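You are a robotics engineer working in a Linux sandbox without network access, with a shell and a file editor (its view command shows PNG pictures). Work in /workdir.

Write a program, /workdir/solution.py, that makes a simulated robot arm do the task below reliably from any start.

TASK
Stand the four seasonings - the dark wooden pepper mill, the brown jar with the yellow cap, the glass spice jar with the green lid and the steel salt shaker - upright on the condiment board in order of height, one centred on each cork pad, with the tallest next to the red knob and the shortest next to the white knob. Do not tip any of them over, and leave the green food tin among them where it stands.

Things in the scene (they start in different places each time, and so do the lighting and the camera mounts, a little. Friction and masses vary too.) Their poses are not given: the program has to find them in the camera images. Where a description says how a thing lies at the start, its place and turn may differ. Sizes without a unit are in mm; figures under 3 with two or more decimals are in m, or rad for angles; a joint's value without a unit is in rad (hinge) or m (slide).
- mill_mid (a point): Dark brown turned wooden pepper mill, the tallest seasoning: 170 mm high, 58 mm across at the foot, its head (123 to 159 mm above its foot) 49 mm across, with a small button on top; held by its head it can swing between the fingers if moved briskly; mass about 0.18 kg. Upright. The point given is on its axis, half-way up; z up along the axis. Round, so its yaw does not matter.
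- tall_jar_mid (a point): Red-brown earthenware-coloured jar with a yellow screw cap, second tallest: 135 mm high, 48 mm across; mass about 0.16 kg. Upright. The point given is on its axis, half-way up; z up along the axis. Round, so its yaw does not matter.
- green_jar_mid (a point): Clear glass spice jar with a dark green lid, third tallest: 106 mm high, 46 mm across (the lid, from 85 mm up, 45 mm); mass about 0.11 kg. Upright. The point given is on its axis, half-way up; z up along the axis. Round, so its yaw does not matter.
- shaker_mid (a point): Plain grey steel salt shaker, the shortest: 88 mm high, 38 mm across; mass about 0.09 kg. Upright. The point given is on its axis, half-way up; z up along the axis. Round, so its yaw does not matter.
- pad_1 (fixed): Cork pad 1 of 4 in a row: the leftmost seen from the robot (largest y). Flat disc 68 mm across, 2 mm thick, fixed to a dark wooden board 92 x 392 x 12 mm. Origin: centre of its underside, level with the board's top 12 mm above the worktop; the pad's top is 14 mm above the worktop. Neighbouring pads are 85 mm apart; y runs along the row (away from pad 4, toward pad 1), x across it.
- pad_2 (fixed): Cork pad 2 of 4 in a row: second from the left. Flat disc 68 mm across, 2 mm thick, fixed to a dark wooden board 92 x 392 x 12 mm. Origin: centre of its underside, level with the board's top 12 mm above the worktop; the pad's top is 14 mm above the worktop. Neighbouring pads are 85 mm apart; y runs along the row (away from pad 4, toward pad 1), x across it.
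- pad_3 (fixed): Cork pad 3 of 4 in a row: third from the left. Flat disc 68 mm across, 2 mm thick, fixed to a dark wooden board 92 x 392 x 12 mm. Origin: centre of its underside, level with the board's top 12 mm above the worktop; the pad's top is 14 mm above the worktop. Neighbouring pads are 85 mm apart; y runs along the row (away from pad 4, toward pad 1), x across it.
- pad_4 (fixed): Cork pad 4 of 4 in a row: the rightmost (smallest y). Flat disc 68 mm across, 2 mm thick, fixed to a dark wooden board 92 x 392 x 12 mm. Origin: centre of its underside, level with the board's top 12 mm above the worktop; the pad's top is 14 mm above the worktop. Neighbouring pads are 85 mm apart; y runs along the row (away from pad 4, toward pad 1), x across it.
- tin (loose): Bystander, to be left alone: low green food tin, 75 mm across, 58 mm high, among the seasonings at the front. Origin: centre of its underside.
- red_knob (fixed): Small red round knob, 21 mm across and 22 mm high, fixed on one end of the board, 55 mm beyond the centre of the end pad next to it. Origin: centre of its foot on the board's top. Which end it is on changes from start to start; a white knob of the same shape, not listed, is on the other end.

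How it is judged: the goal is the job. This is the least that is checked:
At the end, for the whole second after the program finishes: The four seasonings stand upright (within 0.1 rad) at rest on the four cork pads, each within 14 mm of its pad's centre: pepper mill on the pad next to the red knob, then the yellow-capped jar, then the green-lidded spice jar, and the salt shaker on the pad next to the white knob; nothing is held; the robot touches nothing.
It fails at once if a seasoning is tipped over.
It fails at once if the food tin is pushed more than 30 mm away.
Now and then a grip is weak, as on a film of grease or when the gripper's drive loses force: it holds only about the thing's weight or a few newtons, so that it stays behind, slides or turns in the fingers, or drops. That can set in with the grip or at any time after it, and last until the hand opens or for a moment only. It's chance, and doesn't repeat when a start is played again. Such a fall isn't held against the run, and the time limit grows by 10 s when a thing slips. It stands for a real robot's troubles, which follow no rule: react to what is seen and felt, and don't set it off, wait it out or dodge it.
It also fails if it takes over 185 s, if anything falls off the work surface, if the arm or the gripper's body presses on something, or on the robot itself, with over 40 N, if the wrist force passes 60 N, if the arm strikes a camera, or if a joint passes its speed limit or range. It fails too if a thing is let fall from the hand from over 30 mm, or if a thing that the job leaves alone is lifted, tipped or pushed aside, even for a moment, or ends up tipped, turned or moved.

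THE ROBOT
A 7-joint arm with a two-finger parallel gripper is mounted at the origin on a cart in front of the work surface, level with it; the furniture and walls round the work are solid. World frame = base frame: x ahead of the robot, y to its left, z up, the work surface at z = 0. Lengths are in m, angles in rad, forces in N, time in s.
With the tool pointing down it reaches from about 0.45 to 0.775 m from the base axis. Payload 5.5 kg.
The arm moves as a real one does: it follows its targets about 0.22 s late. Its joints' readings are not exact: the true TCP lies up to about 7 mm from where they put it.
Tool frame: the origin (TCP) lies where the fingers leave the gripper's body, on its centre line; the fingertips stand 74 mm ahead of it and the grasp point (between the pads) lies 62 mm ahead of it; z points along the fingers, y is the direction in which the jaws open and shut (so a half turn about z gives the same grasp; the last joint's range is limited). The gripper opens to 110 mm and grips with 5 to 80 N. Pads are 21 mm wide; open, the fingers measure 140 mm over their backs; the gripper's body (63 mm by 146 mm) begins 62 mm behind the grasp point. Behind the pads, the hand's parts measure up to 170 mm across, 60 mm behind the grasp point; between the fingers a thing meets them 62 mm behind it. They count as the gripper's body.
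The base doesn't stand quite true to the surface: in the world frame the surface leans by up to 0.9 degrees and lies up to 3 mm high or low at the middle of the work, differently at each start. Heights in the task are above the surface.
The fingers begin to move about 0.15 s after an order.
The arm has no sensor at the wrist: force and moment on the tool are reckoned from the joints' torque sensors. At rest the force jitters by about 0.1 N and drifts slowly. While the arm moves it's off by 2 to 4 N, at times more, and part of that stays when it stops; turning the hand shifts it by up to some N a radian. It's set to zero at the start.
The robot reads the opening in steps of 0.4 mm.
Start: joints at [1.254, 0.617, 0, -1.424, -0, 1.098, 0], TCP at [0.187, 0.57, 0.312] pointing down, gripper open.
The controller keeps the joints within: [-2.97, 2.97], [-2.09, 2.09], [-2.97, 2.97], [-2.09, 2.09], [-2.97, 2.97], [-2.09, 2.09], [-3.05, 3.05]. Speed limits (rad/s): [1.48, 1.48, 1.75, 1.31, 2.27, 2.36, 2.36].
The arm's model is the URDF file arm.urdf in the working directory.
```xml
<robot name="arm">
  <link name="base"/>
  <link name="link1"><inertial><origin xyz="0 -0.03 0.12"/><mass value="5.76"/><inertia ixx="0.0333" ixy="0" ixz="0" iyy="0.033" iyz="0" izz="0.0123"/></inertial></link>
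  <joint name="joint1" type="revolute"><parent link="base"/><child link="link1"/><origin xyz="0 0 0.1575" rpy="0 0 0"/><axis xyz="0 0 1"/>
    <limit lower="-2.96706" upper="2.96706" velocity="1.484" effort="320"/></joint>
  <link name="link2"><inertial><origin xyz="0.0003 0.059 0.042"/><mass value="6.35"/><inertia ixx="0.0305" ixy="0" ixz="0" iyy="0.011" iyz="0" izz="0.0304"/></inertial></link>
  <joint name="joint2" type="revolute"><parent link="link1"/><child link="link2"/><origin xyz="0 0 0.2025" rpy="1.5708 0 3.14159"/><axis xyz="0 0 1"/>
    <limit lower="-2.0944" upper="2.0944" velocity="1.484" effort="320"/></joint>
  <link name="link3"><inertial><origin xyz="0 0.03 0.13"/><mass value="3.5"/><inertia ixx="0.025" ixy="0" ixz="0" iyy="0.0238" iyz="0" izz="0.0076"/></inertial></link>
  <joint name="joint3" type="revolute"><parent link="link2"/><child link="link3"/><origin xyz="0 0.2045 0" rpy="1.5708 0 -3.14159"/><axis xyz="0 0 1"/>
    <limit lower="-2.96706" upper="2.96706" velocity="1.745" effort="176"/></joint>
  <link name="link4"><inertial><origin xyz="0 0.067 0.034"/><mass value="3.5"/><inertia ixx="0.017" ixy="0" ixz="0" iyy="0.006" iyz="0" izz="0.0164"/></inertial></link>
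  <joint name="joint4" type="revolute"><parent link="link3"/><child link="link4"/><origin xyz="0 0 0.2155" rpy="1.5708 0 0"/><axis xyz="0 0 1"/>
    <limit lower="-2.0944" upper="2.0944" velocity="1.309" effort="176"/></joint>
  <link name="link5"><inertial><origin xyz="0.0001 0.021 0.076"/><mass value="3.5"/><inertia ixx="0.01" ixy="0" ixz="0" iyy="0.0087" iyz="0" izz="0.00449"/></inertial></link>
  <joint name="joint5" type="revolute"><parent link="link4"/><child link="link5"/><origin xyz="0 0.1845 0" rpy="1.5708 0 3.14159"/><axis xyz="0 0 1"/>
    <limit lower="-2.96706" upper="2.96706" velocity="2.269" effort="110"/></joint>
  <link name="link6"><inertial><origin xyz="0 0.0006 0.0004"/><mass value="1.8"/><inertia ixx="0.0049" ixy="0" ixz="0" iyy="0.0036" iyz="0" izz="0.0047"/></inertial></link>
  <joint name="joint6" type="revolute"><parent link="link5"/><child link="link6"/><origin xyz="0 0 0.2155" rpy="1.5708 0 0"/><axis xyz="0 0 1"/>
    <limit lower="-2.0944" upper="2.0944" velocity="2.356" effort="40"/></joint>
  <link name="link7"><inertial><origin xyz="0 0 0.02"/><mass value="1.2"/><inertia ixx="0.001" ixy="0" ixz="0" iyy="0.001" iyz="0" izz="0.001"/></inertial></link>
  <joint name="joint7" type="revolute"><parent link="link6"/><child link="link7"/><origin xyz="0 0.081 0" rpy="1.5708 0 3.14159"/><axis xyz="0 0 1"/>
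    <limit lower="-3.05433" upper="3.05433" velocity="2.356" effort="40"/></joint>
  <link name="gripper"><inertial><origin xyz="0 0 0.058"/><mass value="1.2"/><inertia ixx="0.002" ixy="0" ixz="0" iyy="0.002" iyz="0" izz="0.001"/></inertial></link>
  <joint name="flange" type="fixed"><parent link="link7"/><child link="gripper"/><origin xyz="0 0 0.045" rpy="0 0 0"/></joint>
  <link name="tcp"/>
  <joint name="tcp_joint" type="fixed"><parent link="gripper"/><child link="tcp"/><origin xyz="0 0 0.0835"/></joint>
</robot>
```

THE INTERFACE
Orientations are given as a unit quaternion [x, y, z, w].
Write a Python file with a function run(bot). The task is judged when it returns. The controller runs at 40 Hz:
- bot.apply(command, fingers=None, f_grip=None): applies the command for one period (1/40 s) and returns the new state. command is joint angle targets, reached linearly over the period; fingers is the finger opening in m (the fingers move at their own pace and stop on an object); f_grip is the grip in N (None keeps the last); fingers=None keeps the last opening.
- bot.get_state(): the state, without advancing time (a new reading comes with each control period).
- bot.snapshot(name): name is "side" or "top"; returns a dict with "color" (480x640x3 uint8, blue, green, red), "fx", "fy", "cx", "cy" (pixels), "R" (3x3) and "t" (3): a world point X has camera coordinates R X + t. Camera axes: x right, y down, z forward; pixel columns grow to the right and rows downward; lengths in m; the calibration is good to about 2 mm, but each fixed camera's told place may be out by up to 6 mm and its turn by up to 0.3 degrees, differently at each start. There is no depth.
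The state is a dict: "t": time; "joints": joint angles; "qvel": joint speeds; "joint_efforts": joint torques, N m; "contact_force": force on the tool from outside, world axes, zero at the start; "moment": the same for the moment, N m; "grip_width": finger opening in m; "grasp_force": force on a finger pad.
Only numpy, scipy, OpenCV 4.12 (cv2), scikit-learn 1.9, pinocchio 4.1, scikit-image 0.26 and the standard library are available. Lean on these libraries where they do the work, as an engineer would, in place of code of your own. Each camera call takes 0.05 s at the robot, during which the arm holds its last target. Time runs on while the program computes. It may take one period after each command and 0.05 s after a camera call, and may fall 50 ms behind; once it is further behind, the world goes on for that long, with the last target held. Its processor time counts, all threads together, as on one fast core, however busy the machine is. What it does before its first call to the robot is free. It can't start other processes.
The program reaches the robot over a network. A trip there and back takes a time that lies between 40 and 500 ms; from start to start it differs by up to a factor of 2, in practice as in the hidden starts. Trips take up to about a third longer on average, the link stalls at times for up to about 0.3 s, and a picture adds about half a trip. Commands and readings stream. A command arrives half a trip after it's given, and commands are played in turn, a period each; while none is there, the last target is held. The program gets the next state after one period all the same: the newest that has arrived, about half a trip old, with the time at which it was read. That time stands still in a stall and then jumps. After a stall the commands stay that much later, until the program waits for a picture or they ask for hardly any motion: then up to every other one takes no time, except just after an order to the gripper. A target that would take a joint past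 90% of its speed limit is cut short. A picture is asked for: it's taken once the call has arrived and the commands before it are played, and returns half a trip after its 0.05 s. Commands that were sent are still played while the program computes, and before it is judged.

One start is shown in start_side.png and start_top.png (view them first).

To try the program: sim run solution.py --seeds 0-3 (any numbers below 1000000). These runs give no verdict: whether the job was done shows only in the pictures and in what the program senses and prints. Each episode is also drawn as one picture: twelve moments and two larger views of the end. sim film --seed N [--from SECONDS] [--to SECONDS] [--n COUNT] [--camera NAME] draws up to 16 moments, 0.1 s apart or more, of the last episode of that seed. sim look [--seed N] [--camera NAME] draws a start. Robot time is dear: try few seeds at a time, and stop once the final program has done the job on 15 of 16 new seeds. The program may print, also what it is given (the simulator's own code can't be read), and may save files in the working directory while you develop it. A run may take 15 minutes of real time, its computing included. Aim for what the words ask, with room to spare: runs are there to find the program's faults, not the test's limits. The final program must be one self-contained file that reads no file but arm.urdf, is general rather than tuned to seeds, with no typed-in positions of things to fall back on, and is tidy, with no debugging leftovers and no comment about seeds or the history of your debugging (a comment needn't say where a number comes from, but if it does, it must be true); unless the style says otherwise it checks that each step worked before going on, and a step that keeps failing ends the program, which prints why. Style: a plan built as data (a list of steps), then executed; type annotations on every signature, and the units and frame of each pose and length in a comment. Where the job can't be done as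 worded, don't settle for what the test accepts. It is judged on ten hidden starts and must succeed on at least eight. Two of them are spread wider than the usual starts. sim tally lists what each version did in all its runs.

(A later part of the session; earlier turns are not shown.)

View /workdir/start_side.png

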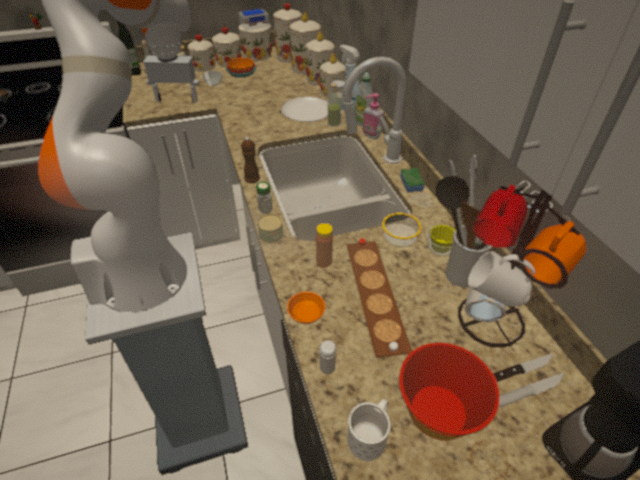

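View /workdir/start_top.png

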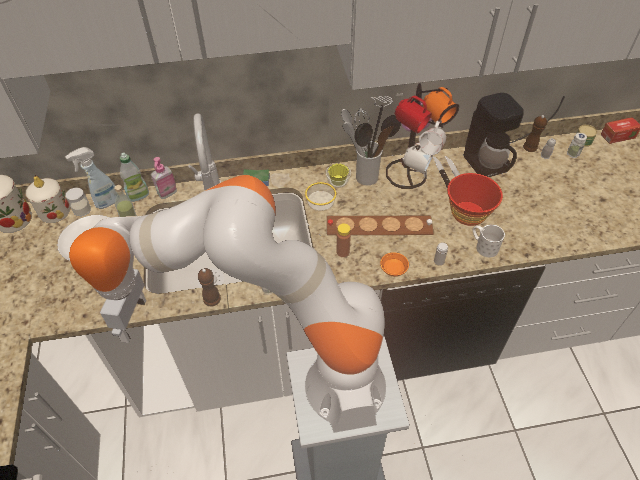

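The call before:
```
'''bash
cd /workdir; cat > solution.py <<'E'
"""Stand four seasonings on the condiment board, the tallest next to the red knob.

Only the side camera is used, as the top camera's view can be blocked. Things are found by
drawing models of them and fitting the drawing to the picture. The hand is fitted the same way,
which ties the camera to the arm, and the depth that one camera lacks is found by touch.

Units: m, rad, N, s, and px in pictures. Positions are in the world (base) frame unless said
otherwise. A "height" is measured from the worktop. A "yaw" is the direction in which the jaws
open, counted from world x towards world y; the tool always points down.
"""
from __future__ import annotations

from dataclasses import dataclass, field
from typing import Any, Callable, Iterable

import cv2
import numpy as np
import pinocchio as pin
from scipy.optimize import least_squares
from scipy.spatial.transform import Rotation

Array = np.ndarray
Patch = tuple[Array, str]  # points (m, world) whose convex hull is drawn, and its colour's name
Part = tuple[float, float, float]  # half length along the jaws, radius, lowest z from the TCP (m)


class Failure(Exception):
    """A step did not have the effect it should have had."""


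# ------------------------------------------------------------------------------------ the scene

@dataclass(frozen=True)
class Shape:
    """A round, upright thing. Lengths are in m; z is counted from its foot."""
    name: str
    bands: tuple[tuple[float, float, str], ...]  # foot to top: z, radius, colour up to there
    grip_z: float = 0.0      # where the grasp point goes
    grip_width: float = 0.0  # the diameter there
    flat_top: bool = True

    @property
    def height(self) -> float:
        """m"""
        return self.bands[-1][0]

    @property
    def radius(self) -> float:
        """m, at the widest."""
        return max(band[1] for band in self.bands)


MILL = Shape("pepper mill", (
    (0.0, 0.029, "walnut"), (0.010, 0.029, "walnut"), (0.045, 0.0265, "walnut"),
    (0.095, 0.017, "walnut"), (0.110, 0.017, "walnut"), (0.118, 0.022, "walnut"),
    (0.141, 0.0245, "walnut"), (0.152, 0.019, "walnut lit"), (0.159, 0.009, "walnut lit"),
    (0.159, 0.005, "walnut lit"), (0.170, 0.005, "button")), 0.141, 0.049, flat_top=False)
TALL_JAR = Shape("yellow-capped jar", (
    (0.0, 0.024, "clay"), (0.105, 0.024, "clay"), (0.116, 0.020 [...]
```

```text
100 2.3s knob [ 0.54 -0.67] B [ 0.56 -0.26 -0.11] | pep 0.62/0.23 (0.41 -0.47 r0.624) | yel 0.46/0.17 (0.44 -0.12 r0.459) | gre 0.26/0.00 -- UNSEEN -- | sal 0.35/0.33 (0.52 -0.52 r0.731) | foo 0.15/0.00 -- UNSEEN --
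101 2.1s knob [-0.6   0.61] B [ 0.52 -0.26 -0.22] | pep 0.58/0.25 (0.40 0.35 r0.532) | yel 0.54/0.18 (0.40 -0.37 r0.541) | gre 0.26/0.26 (0.39 0.21 r0.444) | sal 0.54/0.34 (0.42 -0.13 r0.438) | foo 0.25/0.00 -- UNSEEN --
102 1.9s knob [ 0.34 -0.71] B [ 0.56 -0.27 -0.07] | pep 0.32/0.15 (0.41 0.21 r0.456) | yel 0.54/0.15 (0.38 0.31 r0.495) | gre 0.38/0.17 (0.44 -0.10 r0.447) | sal 0.75/0.46 (0.40 -0.35 r0.533) | foo 0.30/0.15 (0.39 0.06 r0.398)
103 2.2s knob [ 0.48 -0.69] B [ 0.61 -0.2   0.02] | pep 0.57/0.13 (0.46 -0.06 r0.461) | yel 0.43/0.16 (0.39 0.27 r0.475) | gre 0.57/0.20 (0.49 -0.43 r0.651) | sal 0.40/0.37 (0.47 -0.58 r0.750) | foo 0.30/0.00 -- UNSEEN --
104 2.0s knob [-0.61  0.62] B [ 0.56 -0.24 -0.21] | pep 0.59/0.21 (0.47 -0.05 r0.472) | yel 0.62/0.17 (0.44 -0.30 r0.537) | gre 0.54/0.18 (0.39 0.17 r0.429) | sal 0.87/0.46 (0.38 0.29 r0.477) | foo 0.35/0.18 (0.39 0.06 r0.391)
105 2.1s knob [ 0.59 -0.72] B [ 0.56 -0.18 -0.05] | pep 0.57/0.18 (0.39 0.26 r0.472) | yel 0.52/0.18 (0.44 -0.08 r0.444) | gre 0.28/0.00 -- UNSEEN -- | sal 0.56/0.35 (0.51 -0.44 r0.675) | foo 0.26/0.00 -- UNSEEN --
106 2.3s knob [ 0.61 -0.72] B [ 0.6  -0.21  0.04] | pep 0.44/0.17 (0.41 0.19 r0.449) | yel 0.67/0.15 (0.46 -0.18 r0.494) | gre 0.41/0.24 (0.44 -0.29 r0.531) | sal 0.46/0.27 (0.39 0.38 r0.543) | foo 0.14/0.00 -- UNSEEN --
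107 2.1s knob [ 0.57 -0.7 ] B [ 0.61 -0.23  0.09] | pep 0.61/0.15 (0.39 0.31 r0.498) | yel 0.55/0.16 (0.39 -0.35 r0.525) | gre 0.26/0.26 (0.38 0.19 r0.430) | sal 0.45/0.30 (0.41 -0.13 r0.433) | foo 0.18/0.00 -- UNSEEN --
108 2.0s knob [ 0.52 -0.71] B [ 0.55 -0.28 -0.19] | pep 0.61/0.19 (0.46 -0.06 r0.463) | yel 0.58/0.20 (0.39 -0.36 r0.528) | gre 0.41/0.22 (0.41 0.20 r0.455) | sal 0.74/0.44 (0.39 0.38 r0.546) | foo 0.26/0.00 -- UNSEEN --
109 2.1s knob [-0.61  0.57] B [ 0.55 -0.19 -0.09] | pep 0.51/0.24 (0.38 0.18 r0.423) | yel 0.55/0.18 (0.46 -0.49 r0.673) | gre 0.28/0.00 -- UNSEEN -- | sal 0.48/0.42 (0.44 -0.12 r0.454) | foo 0.24/0.00 -- UNSEEN --
110 2.0s knob [-0.61  0.71] B [ 0.58 -0.27 -0.25] | pep 0.61/0.22 (0.50 -0.18 r0.529) | yel 0.63/0.16 (0.39 0.27 r0.473) | gre 0.47/0.18 (0.40 0.17 r0.432) | sal 0.78/0.47 (0.41 -0.35 r0.536) | foo 0.24/0.00 -- UNSEEN --
111 2.1s knob [-0.66  0.6 ] B [ 0.5  -0.33 -0.16] | pep 0.46/0.22 (0.40 0.44 r0.592) | yel 0.63/0.15 (0.45 -0.05 r0.450) | gre 0.24/0.24 (0.39 0.29 r0.482) | sal 0.73/0.31 (0.39 -0.34 r0.516) | foo 0.14/0.00 -- UNSEEN --
112 2.0s knob [ 0.59 -0.75] B [ 0.53 -0.19 -0.15] | pep 0.54/0.30 (0.39 0.24 r0.460) | yel 0.49/0.17 (0.43 -0.49 r0.653) | gre 0.27/0.00 -- UNSEEN -- | sal 0.28/0.00 -- UNSEEN -- | foo 0.16/0.00 -- UNSEEN --
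113 2.2s knob [ 0.54 -0.75] B [ 0.54 -0.3  -0.25] | pep 0.57/0.23 (0.39 0.31 r0.503) | yel 0.57/0.18 (0.45 -0.07 r0.453) | gre 0.58/0.22 (0.39 -0.47 r0.615) | sal 0.38/0.38 (0.39 0.23 r0.456) | foo 0.28/0.00 -- UNSEEN --
114 2.0s knob [ 0.58 -0.66] B [ 0.62 -0.22  0.07] | pep 0.55/0.15 (0.49 -0.49 r0.687) | yel 0.38/0.16 (0.40 0.31 r0.508) | gre 0.35/0.34 (0.52 -0.19 r0.554) | sal 0.25/0.00 -- UNSEEN -- | foo 0.16/0.00 -- UNSEEN --
115 1.9s knob [-0.6   0.55] B [ 0.61 -0.22 -0.11] | pep 0.41/0.22 (0.40 0.29 r0.491) | yel 0.50/0.17 (0.51 -0.07 r0.516) | gre 0.28/0.00 -- UNSEEN -- | sal 0.46/0.30 (0.51 -0.47 r0.688) | foo 0.26/0.00 -- UNSEEN --
116 2.0s knob [ 0.58 -0.76] B [ 0.53 -0.18  0.04] | pep 0.56/0.28 (0.39 0.30 r0.495) | yel 0.63/0.20 (0.43 -0.10 r0.436) | gre 0.35/0.23 (0.45 -0.45 r0.637) | sal 0.30/0.30 (0.38 0.21 r0.435) | foo 0.17/0.00 -- UNSEEN --
117 2.0s knob [-0.7   0.66] B [ 0.56 -0.22 -0.03] | pep 0.53/0.14 (0.46 -0.12 r0.474) | yel 0.39/0.13 (0.39 0.21 r0.444) | gre 0.41/0.17 (0.39 0.35 r0.530) | sal 0.84/0.40 (0.40 -0.42 r0.580) | foo 0.32/0.17 (0.38 0.07 r0.385)
118 2.2s knob [ 0.64 -0.72] B [ 0.57 -0.18 -0.11] | pep 0.39/0.17 (0.40 0.29 r0.489) | yel 0.62/0.18 (0.38 -0.45 r0.585) | gre 0.31/0.22 (0.35 -0.42 r0.546) | sal 0.46/0.31 (0.44 -0.12 r0.455) | foo 0.24/0.00 -- UNSEEN --
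119 2.0s knob [ 0.62 -0.7 ] B [ 0.59 -0.29 -0.2 ] | pep 0.55/0.22 (0.47 -0.33 r0.570) | yel 0.61/0.21 (0.39 0.28 r0.478) | gre 0.36/0.22 (0.51 -0.11 r0.523) | sal 0.39/0.36 (0.47 -0.58 r0.750) | foo 0.28/0.00 -- UNSEEN --
120 2.2s knob [-0.55  0.6 ] B [ 0.57 -0.26 -0.06] | pep 0.52/0.15 (0.41 -0.09 r0.423) | yel 0.55/0.19 (0.39 0.32 r0.503) | gre 0.51/0.21 (0.45 -0.29 r0.536) | sal 0.36/0.34 (0.47 -0.58 r0.749) | foo 0.21/0.00 -- UNSEEN --
121 2.3s knob [-0.61  0.61] B [ 0.55 -0.26  0.01] | pep 0.65/0.19 (0.40 0.19 r0.441) | yel 0.65/0.16 (0.43 -0.04 r0.431) | gre 0.66/0.17 (0.45 -0.44 r0.627) | sal 0.43/0.35 (0.47 -0.58 r0.750) | foo 0.35/0.14 (0.39 0.07 r0.394)
122 1.9s knob [-0.62  0.64] B [ 0.58 -0.27 -0.2 ] | pep 0.43/0.23 (0.41 0.34 r0.530) | yel 0.16/0.16 (0.39 0.20 r0.437) | gre 0.24/0.00 -- UNSEEN -- | sal 0.27/0.00 -- UNSEEN -- | foo 0.19/0.00 -- UNSEEN --
123 1.9s knob [ 0.53 -0.7 ] B [ 0.54 -0.27 -0.34] | pep 0.63/0.20 (0.40 0.38 r0.550) | yel 0.69/0.13 (0.39 0.17 r0.427) | gre 0.68/0.20 (0.39 -0.35 r0.524) | sal 0.64/0.45 (0.42 -0.06 r0.424) | foo 0.30/0.16 (0.38 0.07 r0.384)
124 2.3s knob [-0.61  0.41] B [ 0.55 -0.24 -0.03] | pep 0.64/0.27 (0.39 0.33 r0.517) | yel 0.64/0.09 (0.41 0.20 r0.453) | gre 0.32/0.20 (0.43 -0.12 r0.445) | sal 0.68/0.44 (0.45 -0.37 r0.585) | foo 0.27/0.00 -- UNSEEN --
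125 2.2s knob [-0.58  0.59] B [ 0.58 -0.25 -0.07] | pep 0.62/0.17 (0.39 0.26 r0.475) | yel 0.43/0.14 (0.46 -0.40 r0.607) | gre 0.21/0.00 -- UNSEEN -- | sal 0.35/0.35 (0.35 -0.32 r0.474) | foo 0.12/0.00 -- UNSEEN --
126 2.2s knob [ 0.57 -0.71] B [ 0.53 -0.18  0.04] | pep 0.58/0.12 (0.40 0.19 r0.443) | yel 0.62/0.16 (0.41 -0.09 r0.418) | gre 0.57/0.27 (0.52 -0.45 r0.687) | sal 0.59/0.37 (0.38 0.45 r0.591) | foo 0.24/0.00 -- UNSEEN --
127 2.0s knob [ 0.63 -0.81] B [ 0.58 -0.24  0.  ] | pep 0.51/0.20 (0.44 -0.47 r0.645) | yel 0.71/0.18 (0.39 0.42 r0.578) | gre 0.33/0.21 (0.45 -0.07 r0.453) | sal 0.69/0.38 (0.39 0.23 r0.453) | foo 0.24/0.00 -- UNSEEN --
128 1.9s knob [ 0.54 -0.71] B [ 0.56 -0.26 -0.29] | pep 0.57/0.24 (0.44 -0.15 r0.467) | yel 0.64/0.15 (0.38 0.19 r0.426) | gre 0.53/0.19 (0.39 0.40 r0.562) | sal 0.82/0.43 (0.40 -0.45 r0.603) | foo 0.35/0.16 (0.38 0.07 r0.387)
129 2.3s knob [ 0.44 -0.74] B [ 0.58 -0.21  0.01] | pep 0.39/0.12 (0.40 0.19 r0.444) | yel 0.60/0.16 (0.40 0.39 r0.560) | gre 0.36/0.20 (0.43 -0.08 r0.434) | sal 0.75/0.43 (0.41 -0.37 r0.553) | foo 0.27/0.00 -- UNSEEN --
130 2.0s knob [ 0.57 -0.76] B [ 0.59 -0.28 -0.11] | pep 0.47/0.19 (0.49 -0.10 r0.505) | yel 0.41/0.16 (0.39 0.29 r0.485) | gre 0.58/0.20 (0.44 -0.37 r0.569) | sal 0.43/0.28 (0.47 -0.59 r0.750) | foo 0.25/0.00 -- UNSEEN --
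131 2.1s knob [-0.64  0.6 ] B [ 0.56 -0.3  -0.37] | pep 0.56/0.27 (0.49 -0.18 r0.526) | yel 0.52/0.12 (0.40 -0.34 r0.519) | gre 0.26/0.00 -- UNSEEN -- | sal 0.31/0.31 (0.35 -0.32 r0.478) | foo 0.18/0.00 -- UNSEEN --
132 2.1s knob [-0.65  0.64] B [ 0.58 -0.21  0.04] | pep 0.49/0.19 (0.47 -0.35 r0.587) | yel 0.67/0.15 (0.39 0.29 r0.486) | gre 0.40/0.20 (0.41 0.16 r0.439) | sal 0.70/0.38 (0.42 -0.09 r0.429) | foo 0.20/0.00 -- UNSEEN --
133 2.0s knob [ 0.62 -0.77] B [ 0.6  -0.25  0.05] | pep 0.43/0.17 (0.41 0.36 r0.539) | yel 0.64/0.12 (0.43 -0.30 r0.525) | gre 0.38/0.22 (0.40 0.17 r0.433) | sal 0.55/0.39 (0.46 -0.11 r0.474) | foo 0.13/0.00 -- UNSEEN --
134 2.0s knob [ 0.55 -0.73] B [ 0.51 -0.27 -0.21] | pep 0.55/0.28 (0.40 0.27 r0.480) | yel 0.48/0.17 (0.40 0.38 r0.549) | gre 0.31/0.25 (0.43 -0.27 r0.510) | sal 0.27/0.00 -- UNSEEN -- | foo 0.16/0.00 -- UNSEEN --
135 2.3s knob [ 0.53 -0.69] B [ 0.54 -0.23 -0.01] | pep 0.61/0.16 (0.39 -0.36 r0.533) | yel 0.60/0.18 (0.40 0.32 r0.508) | gre 0.47/0.20 (0.43 -0.05 r0.436) | sal 0.44/0.46 (0.47 -0.58 r0.742) | foo 0.26/0.00 -- UNSEEN --
136 1.9s knob [ 0.29 -0.73] B [ 0.59 -0.25 -0.01] | pep 0.60/0.18 (0.39 0.22 r0.449) | yel 0.60/0.13 (0.40 0.42 r0.579) | gre 0.31/0.19 (0.49 -0.31 r0.579) | sal 0.55/0.32 (0.49 -0.19 r0.526) | foo 0.27/0.00 -- UNSEEN --
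137 2.0s knob [ 0.39 -0.7 ] B [ 0.61 -0.2   0.08] | pep 0.28/0.00 -- UNSEEN -- | yel 0.40/0.09 (0.43 -0.13 r0.446) | gre 0.21/0.00 -- UNSEEN -- | sal 0.33/0.32 (0.46 0.43 r0.629) | foo 0.15/0.00 -- UNSEEN --
138 2.1s knob [-0.6   0.64] B [ 0.54 -0.21  0.14] | pep 0.52/0.14 (0.41 0.32 r0.516) | yel 0.62/0.16 (0.42 -0.10 r0.431) | gre 0.18/0.18 (0.38 0.23 r0.444) | sal 0.87/0.45 (0.44 -0.33 r0.552) | foo 0.35/0.15 (0.39 0.07 r0.394)
139 2.0s knob [-0.56  0.61] B [ 0.6  -0.21 -0.08] | pep 0.56/0.22 (0.40 0.28 r0.484) | yel 0.41/0.19 (0.40 0.17 r0.432) | gre 0.41/0.32 (0.49 -0.44 r0.663) | sal 0.35/0.29 (0.45 -0.08 r0.458) | foo 0.25/0.00 -- UNSEEN --
140 2.1s knob [-0.67  0.67] B [ 0.53 -0.3  -0.42] | pep 0.57/0.23 (0.39 0.33 r0.511) | yel 0.72/0.12 (0.40 -0.28 r0.489) | gre 0.42/0.20 (0.52 -0.04 r0.523) | sal 0.55/0.46 (0.39 0.22 r0.453) | foo 0.23/0.00 -- UNSEEN --
141 2.0s knob [ 0.29 -0.76] B [ 0.56 -0.18 -0.11] | pep 0.59/0.28 (0.45 -0.46 r0.638) | yel 0.62/0.21 (0.39 0.22 r0.445) | gre 0.49/0.18 (0.39 0.40 r0.560) | sal 0.77/0.44 (0.43 -0.09 r0.439) | foo 0.25/0.00 -- UNSEEN --
142 2.1s knob [-0.54  0.56] B [ 0.57 -0.21 -0.06] | pep 0.38/0.14 (0.39 0.31 r0.497) | yel 0.51/0.14 (0.44 -0.07 r0.448) | gre 0.44/0.23 (0.42 -0.40 r0.580) | sal 0.29/0.23 (0.47 0.43 r0.641) | foo 0.14/0.00 -- UNSEEN --
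143 1.9s knob [-0.61  0.68] B [ 0.54 -0.18 -0.02] | pep 0.61/0.15 (0.39 0.32 r0.509) | yel 0.67/0.18 (0.42 -0.03 r0.424) | gre 0.47/0.22 (0.40 0.16 r0.431) | sal 0.86/0.44 (0.51 -0.46 r0.686) | foo 0.35/0.15 (0.40 0.06 r0.401)
144 2.2s knob [-0.61  0.21] B [ 0.57 -0.21 -0.21] | pep 0.55/0.23 (0.40 0.34 r0.529) | yel 0.59/0.20 (0.50 -0.48 r0.691) | gre 0.31/0.31 (0.39 0.24 r0.460) | sal 0.34/0.30 (0.46 -0.06 r0.463) | foo 0.18/0.00 -- UNSEEN --
145 2.0s knob [-0.63  0.59] B [ 0.56 -0.29 -0.31] | pep 0.38/0.17 (0.41 0.32 r0.517) | yel 0.45/0.11 (0.39 -0.43 r0.584) | gre 0.24/0.00 -- UNSEEN -- | sal 0.34/0.30 (0.41 0.20 r0.451) | foo 0.14/0.00 -- UNSEEN --
146 2.0s knob [ 0.54 -0.73] B [ 0.56 -0.23 -0.13] | pep 0.51/0.16 (0.39 0.33 r0.516) | yel 0.61/0.15 (0.40 0.17 r0.437) | gre 0.51/0.21 (0.46 -0.14 r0.484) | sal 0.83/0.48 (0.39 -0.41 r0.568) | foo 0.27/0.00 -- UNSEEN --
147 2.2s knob [-0.61  0.55] B [ 0.59 -0.22 -0.05] | pep 0.50/0.13 (0.48 -0.29 r0.559) | yel 0.45/0.13 (0.39 0.27 r0.470) | gre 0.27/0.00 -- UNSEEN -- | sal 0.38/0.32 (0.44 -0.07 r0.448) | foo 0.22/0.00 -- UNSEEN --
0 2.2s knob [-0.6   0.64] B [ 0.56 -0.29 -0.17] | pep 0.62/0.18 (0.42 -0.39 r0.568) | yel 0.64/0.17 (0.38 0.24 r0.454) | gre 0.47/0.19 (0.49 -0.05 r0.488) | sal 0.66/0.44 (0.38 0.36 r0.522) | foo 0.36/0.14 (0.39 0.06 r0.395)
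1 2.1s knob [-0.66  0.57] B [ 0.55 -0.19  0.04] | pep 0.52/0.23 (0.39 0.22 r0.451) | yel 0.65/0.21 (0.45 -0.05 r0.448) | gre 0.34/0.20 (0.41 0.39 r0.567) | sal 0.73/0.44 (0.48 -0.42 r0.641) | foo 0.27/0.00 -- UNSEEN --
2 1.9s knob [ 0.56 -0.76] B [ 0.56 -0.32 -0.34] | pep 0.61/0.21 (0.42 -0.08 r0.428) | yel 0.64/0.16 (0.41 0.31 r0.515) | gre 0.35/0.22 (0.40 0.41 r0.574) | sal 0.61/0.43 (0.40 -0.40 r0.564) | foo 0.14/0.00 -- UNSEEN --
3 2.1s knob [ 0.51 -0.63] B [ 0.63 -0.21 -0.05] | pep 0.58/0.10 (0.44 -0.08 r0.450) | yel 0.59/0.15 (0.43 -0.36 r0.559) | gre 0.36/0.18 (0.39 0.27 r0.472) | sal 0.43/0.44 (0.48 -0.59 r0.756) | foo 0.38/0.13 (0.40 0.05 r0.401)
4 2.1s knob [-0.63  0.57] B [ 0.6  -0.23 -0.07] | pep 0.55/0.15 (0.47 -0.48 r0.671) | yel 0.49/0.15 (0.40 0.18 r0.437) | gre 0.25/0.00 -- UNSEEN -- | sal 0.32/0.30 (0.46 0.42 r0.623) | foo 0.19/0.00 -- UNSEEN --
5 2.0s knob [ 0.61 -0.58] B [ 0.61 -0.26 -0.03] | pep 0.56/0.18 (0.45 -0.36 r0.575) | yel 0.47/0.15 (0.39 0.30 r0.492) | gre 0.23/0.00 -- UNSEEN -- | sal 0.37/0.36 (0.35 -0.32 r0.474) | foo 0.12/0.00 -- UNSEEN --
6 2.0s knob [ 0.6  -0.73] B [ 0.63 -0.2   0.08] | pep 0.58/0.14 (0.41 0.43 r0.590) | yel 0.60/0.15 (0.42 -0.10 r0.427) | gre 0.58/0.20 (0.53 -0.22 r0.574) | sal 0.60/0.38 (0.40 0.20 r0.451) | foo 0.29/0.00 -- UNSEEN --
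7 1.9s knob [ 0.48 -0.75] B [ 0.56 -0.18 -0.1 ] | pep 0.62/0.17 (0.43 -0.07 r0.440) | yel 0.46/0.14 (0.39 0.18 r0.429) | gre 0.32/0.21 (0.40 0.37 r0.542) | sal 0.53/0.32 (0.44 -0.45 r0.628) | foo 0.27/0.00 -- UNSEEN --
board [-0.38  0.35 -0.45] [0.15 0.1  0.18]
brass [-0.34  0.08  0.38] [0.03 0.01 0.11]
button [ 0.03 -0.03  0.37] [0.04 0.03 0.14]
clay [-0.43  0.46 -0.52] [0.19 0.13 0.18]
clay lit [-0.47  0.53 -0.31] [0.13 0.06 0.14]
cork [-0.34  0.19  0.25] [0.08 0.04 0.11]
finger 0 [ 0.01  0.   -0.  ] [0.03 0.02 0.12]
finger 1 [-0.07  0.03 -0.05] [0.07 0.04 0.16]
glass [-0.09  0.01  0.04] [0.06 0.03 0.16]
green [-0.61 -0.72 -0.45] [0.26 0.4  0.16]
green lit [-0.37 -0.47  0.09] [0.15 0.26 0.16]
hand 0 [ 0.04 -0.03 -0.1 ] [0.03 0.03 0.08]
hand 1 [ 0.01 -0.01 -0.21] [0.06 0.04 0.2 ]
hand 2 [ 0.04 -0.02  0.05] [0.03 0.02 0.42]
label [-0.06 -0.02  0.55] [0.05 0.03 0.12]
red [-0.57  1.98 -1.63] [0.45 0.77 0.76]
rubber 1 [-0.18  0.07 -0.36] [0.1  0.05 0.29]
steel [-0.03  0.01  0.04] [0.03 0.02 0.14]
steel lit [ 0.02 -0.03  0.46] [0.07 0.04 0.16]
steel rim [-0.01 -0.01  0.19] [0.04 0.02 0.12]
tin [-0.32 -0.16 -0.21] [0.21 0.19 0.22]
walnut [-0.64  0.39 -0.97] [0.42 0.18 0.32]
walnut lit [-0.62  0.36 -0.62] [0.35 0.14 0.23]
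white [ 0.02 -0.03  0.49] [0.03 0.03 0.22]
worktop [-0.15  0.05  0.17] [0.09 0.04 0.16]
yellow [-1.78  0.2  -0.04] [0.74 0.07 0.13]
yellow lit [-3.21  0.03  0.62] [0.13 0.07 0.12]

real	0m55.383s
user	3m8.564s
sys	0m3.197s
```

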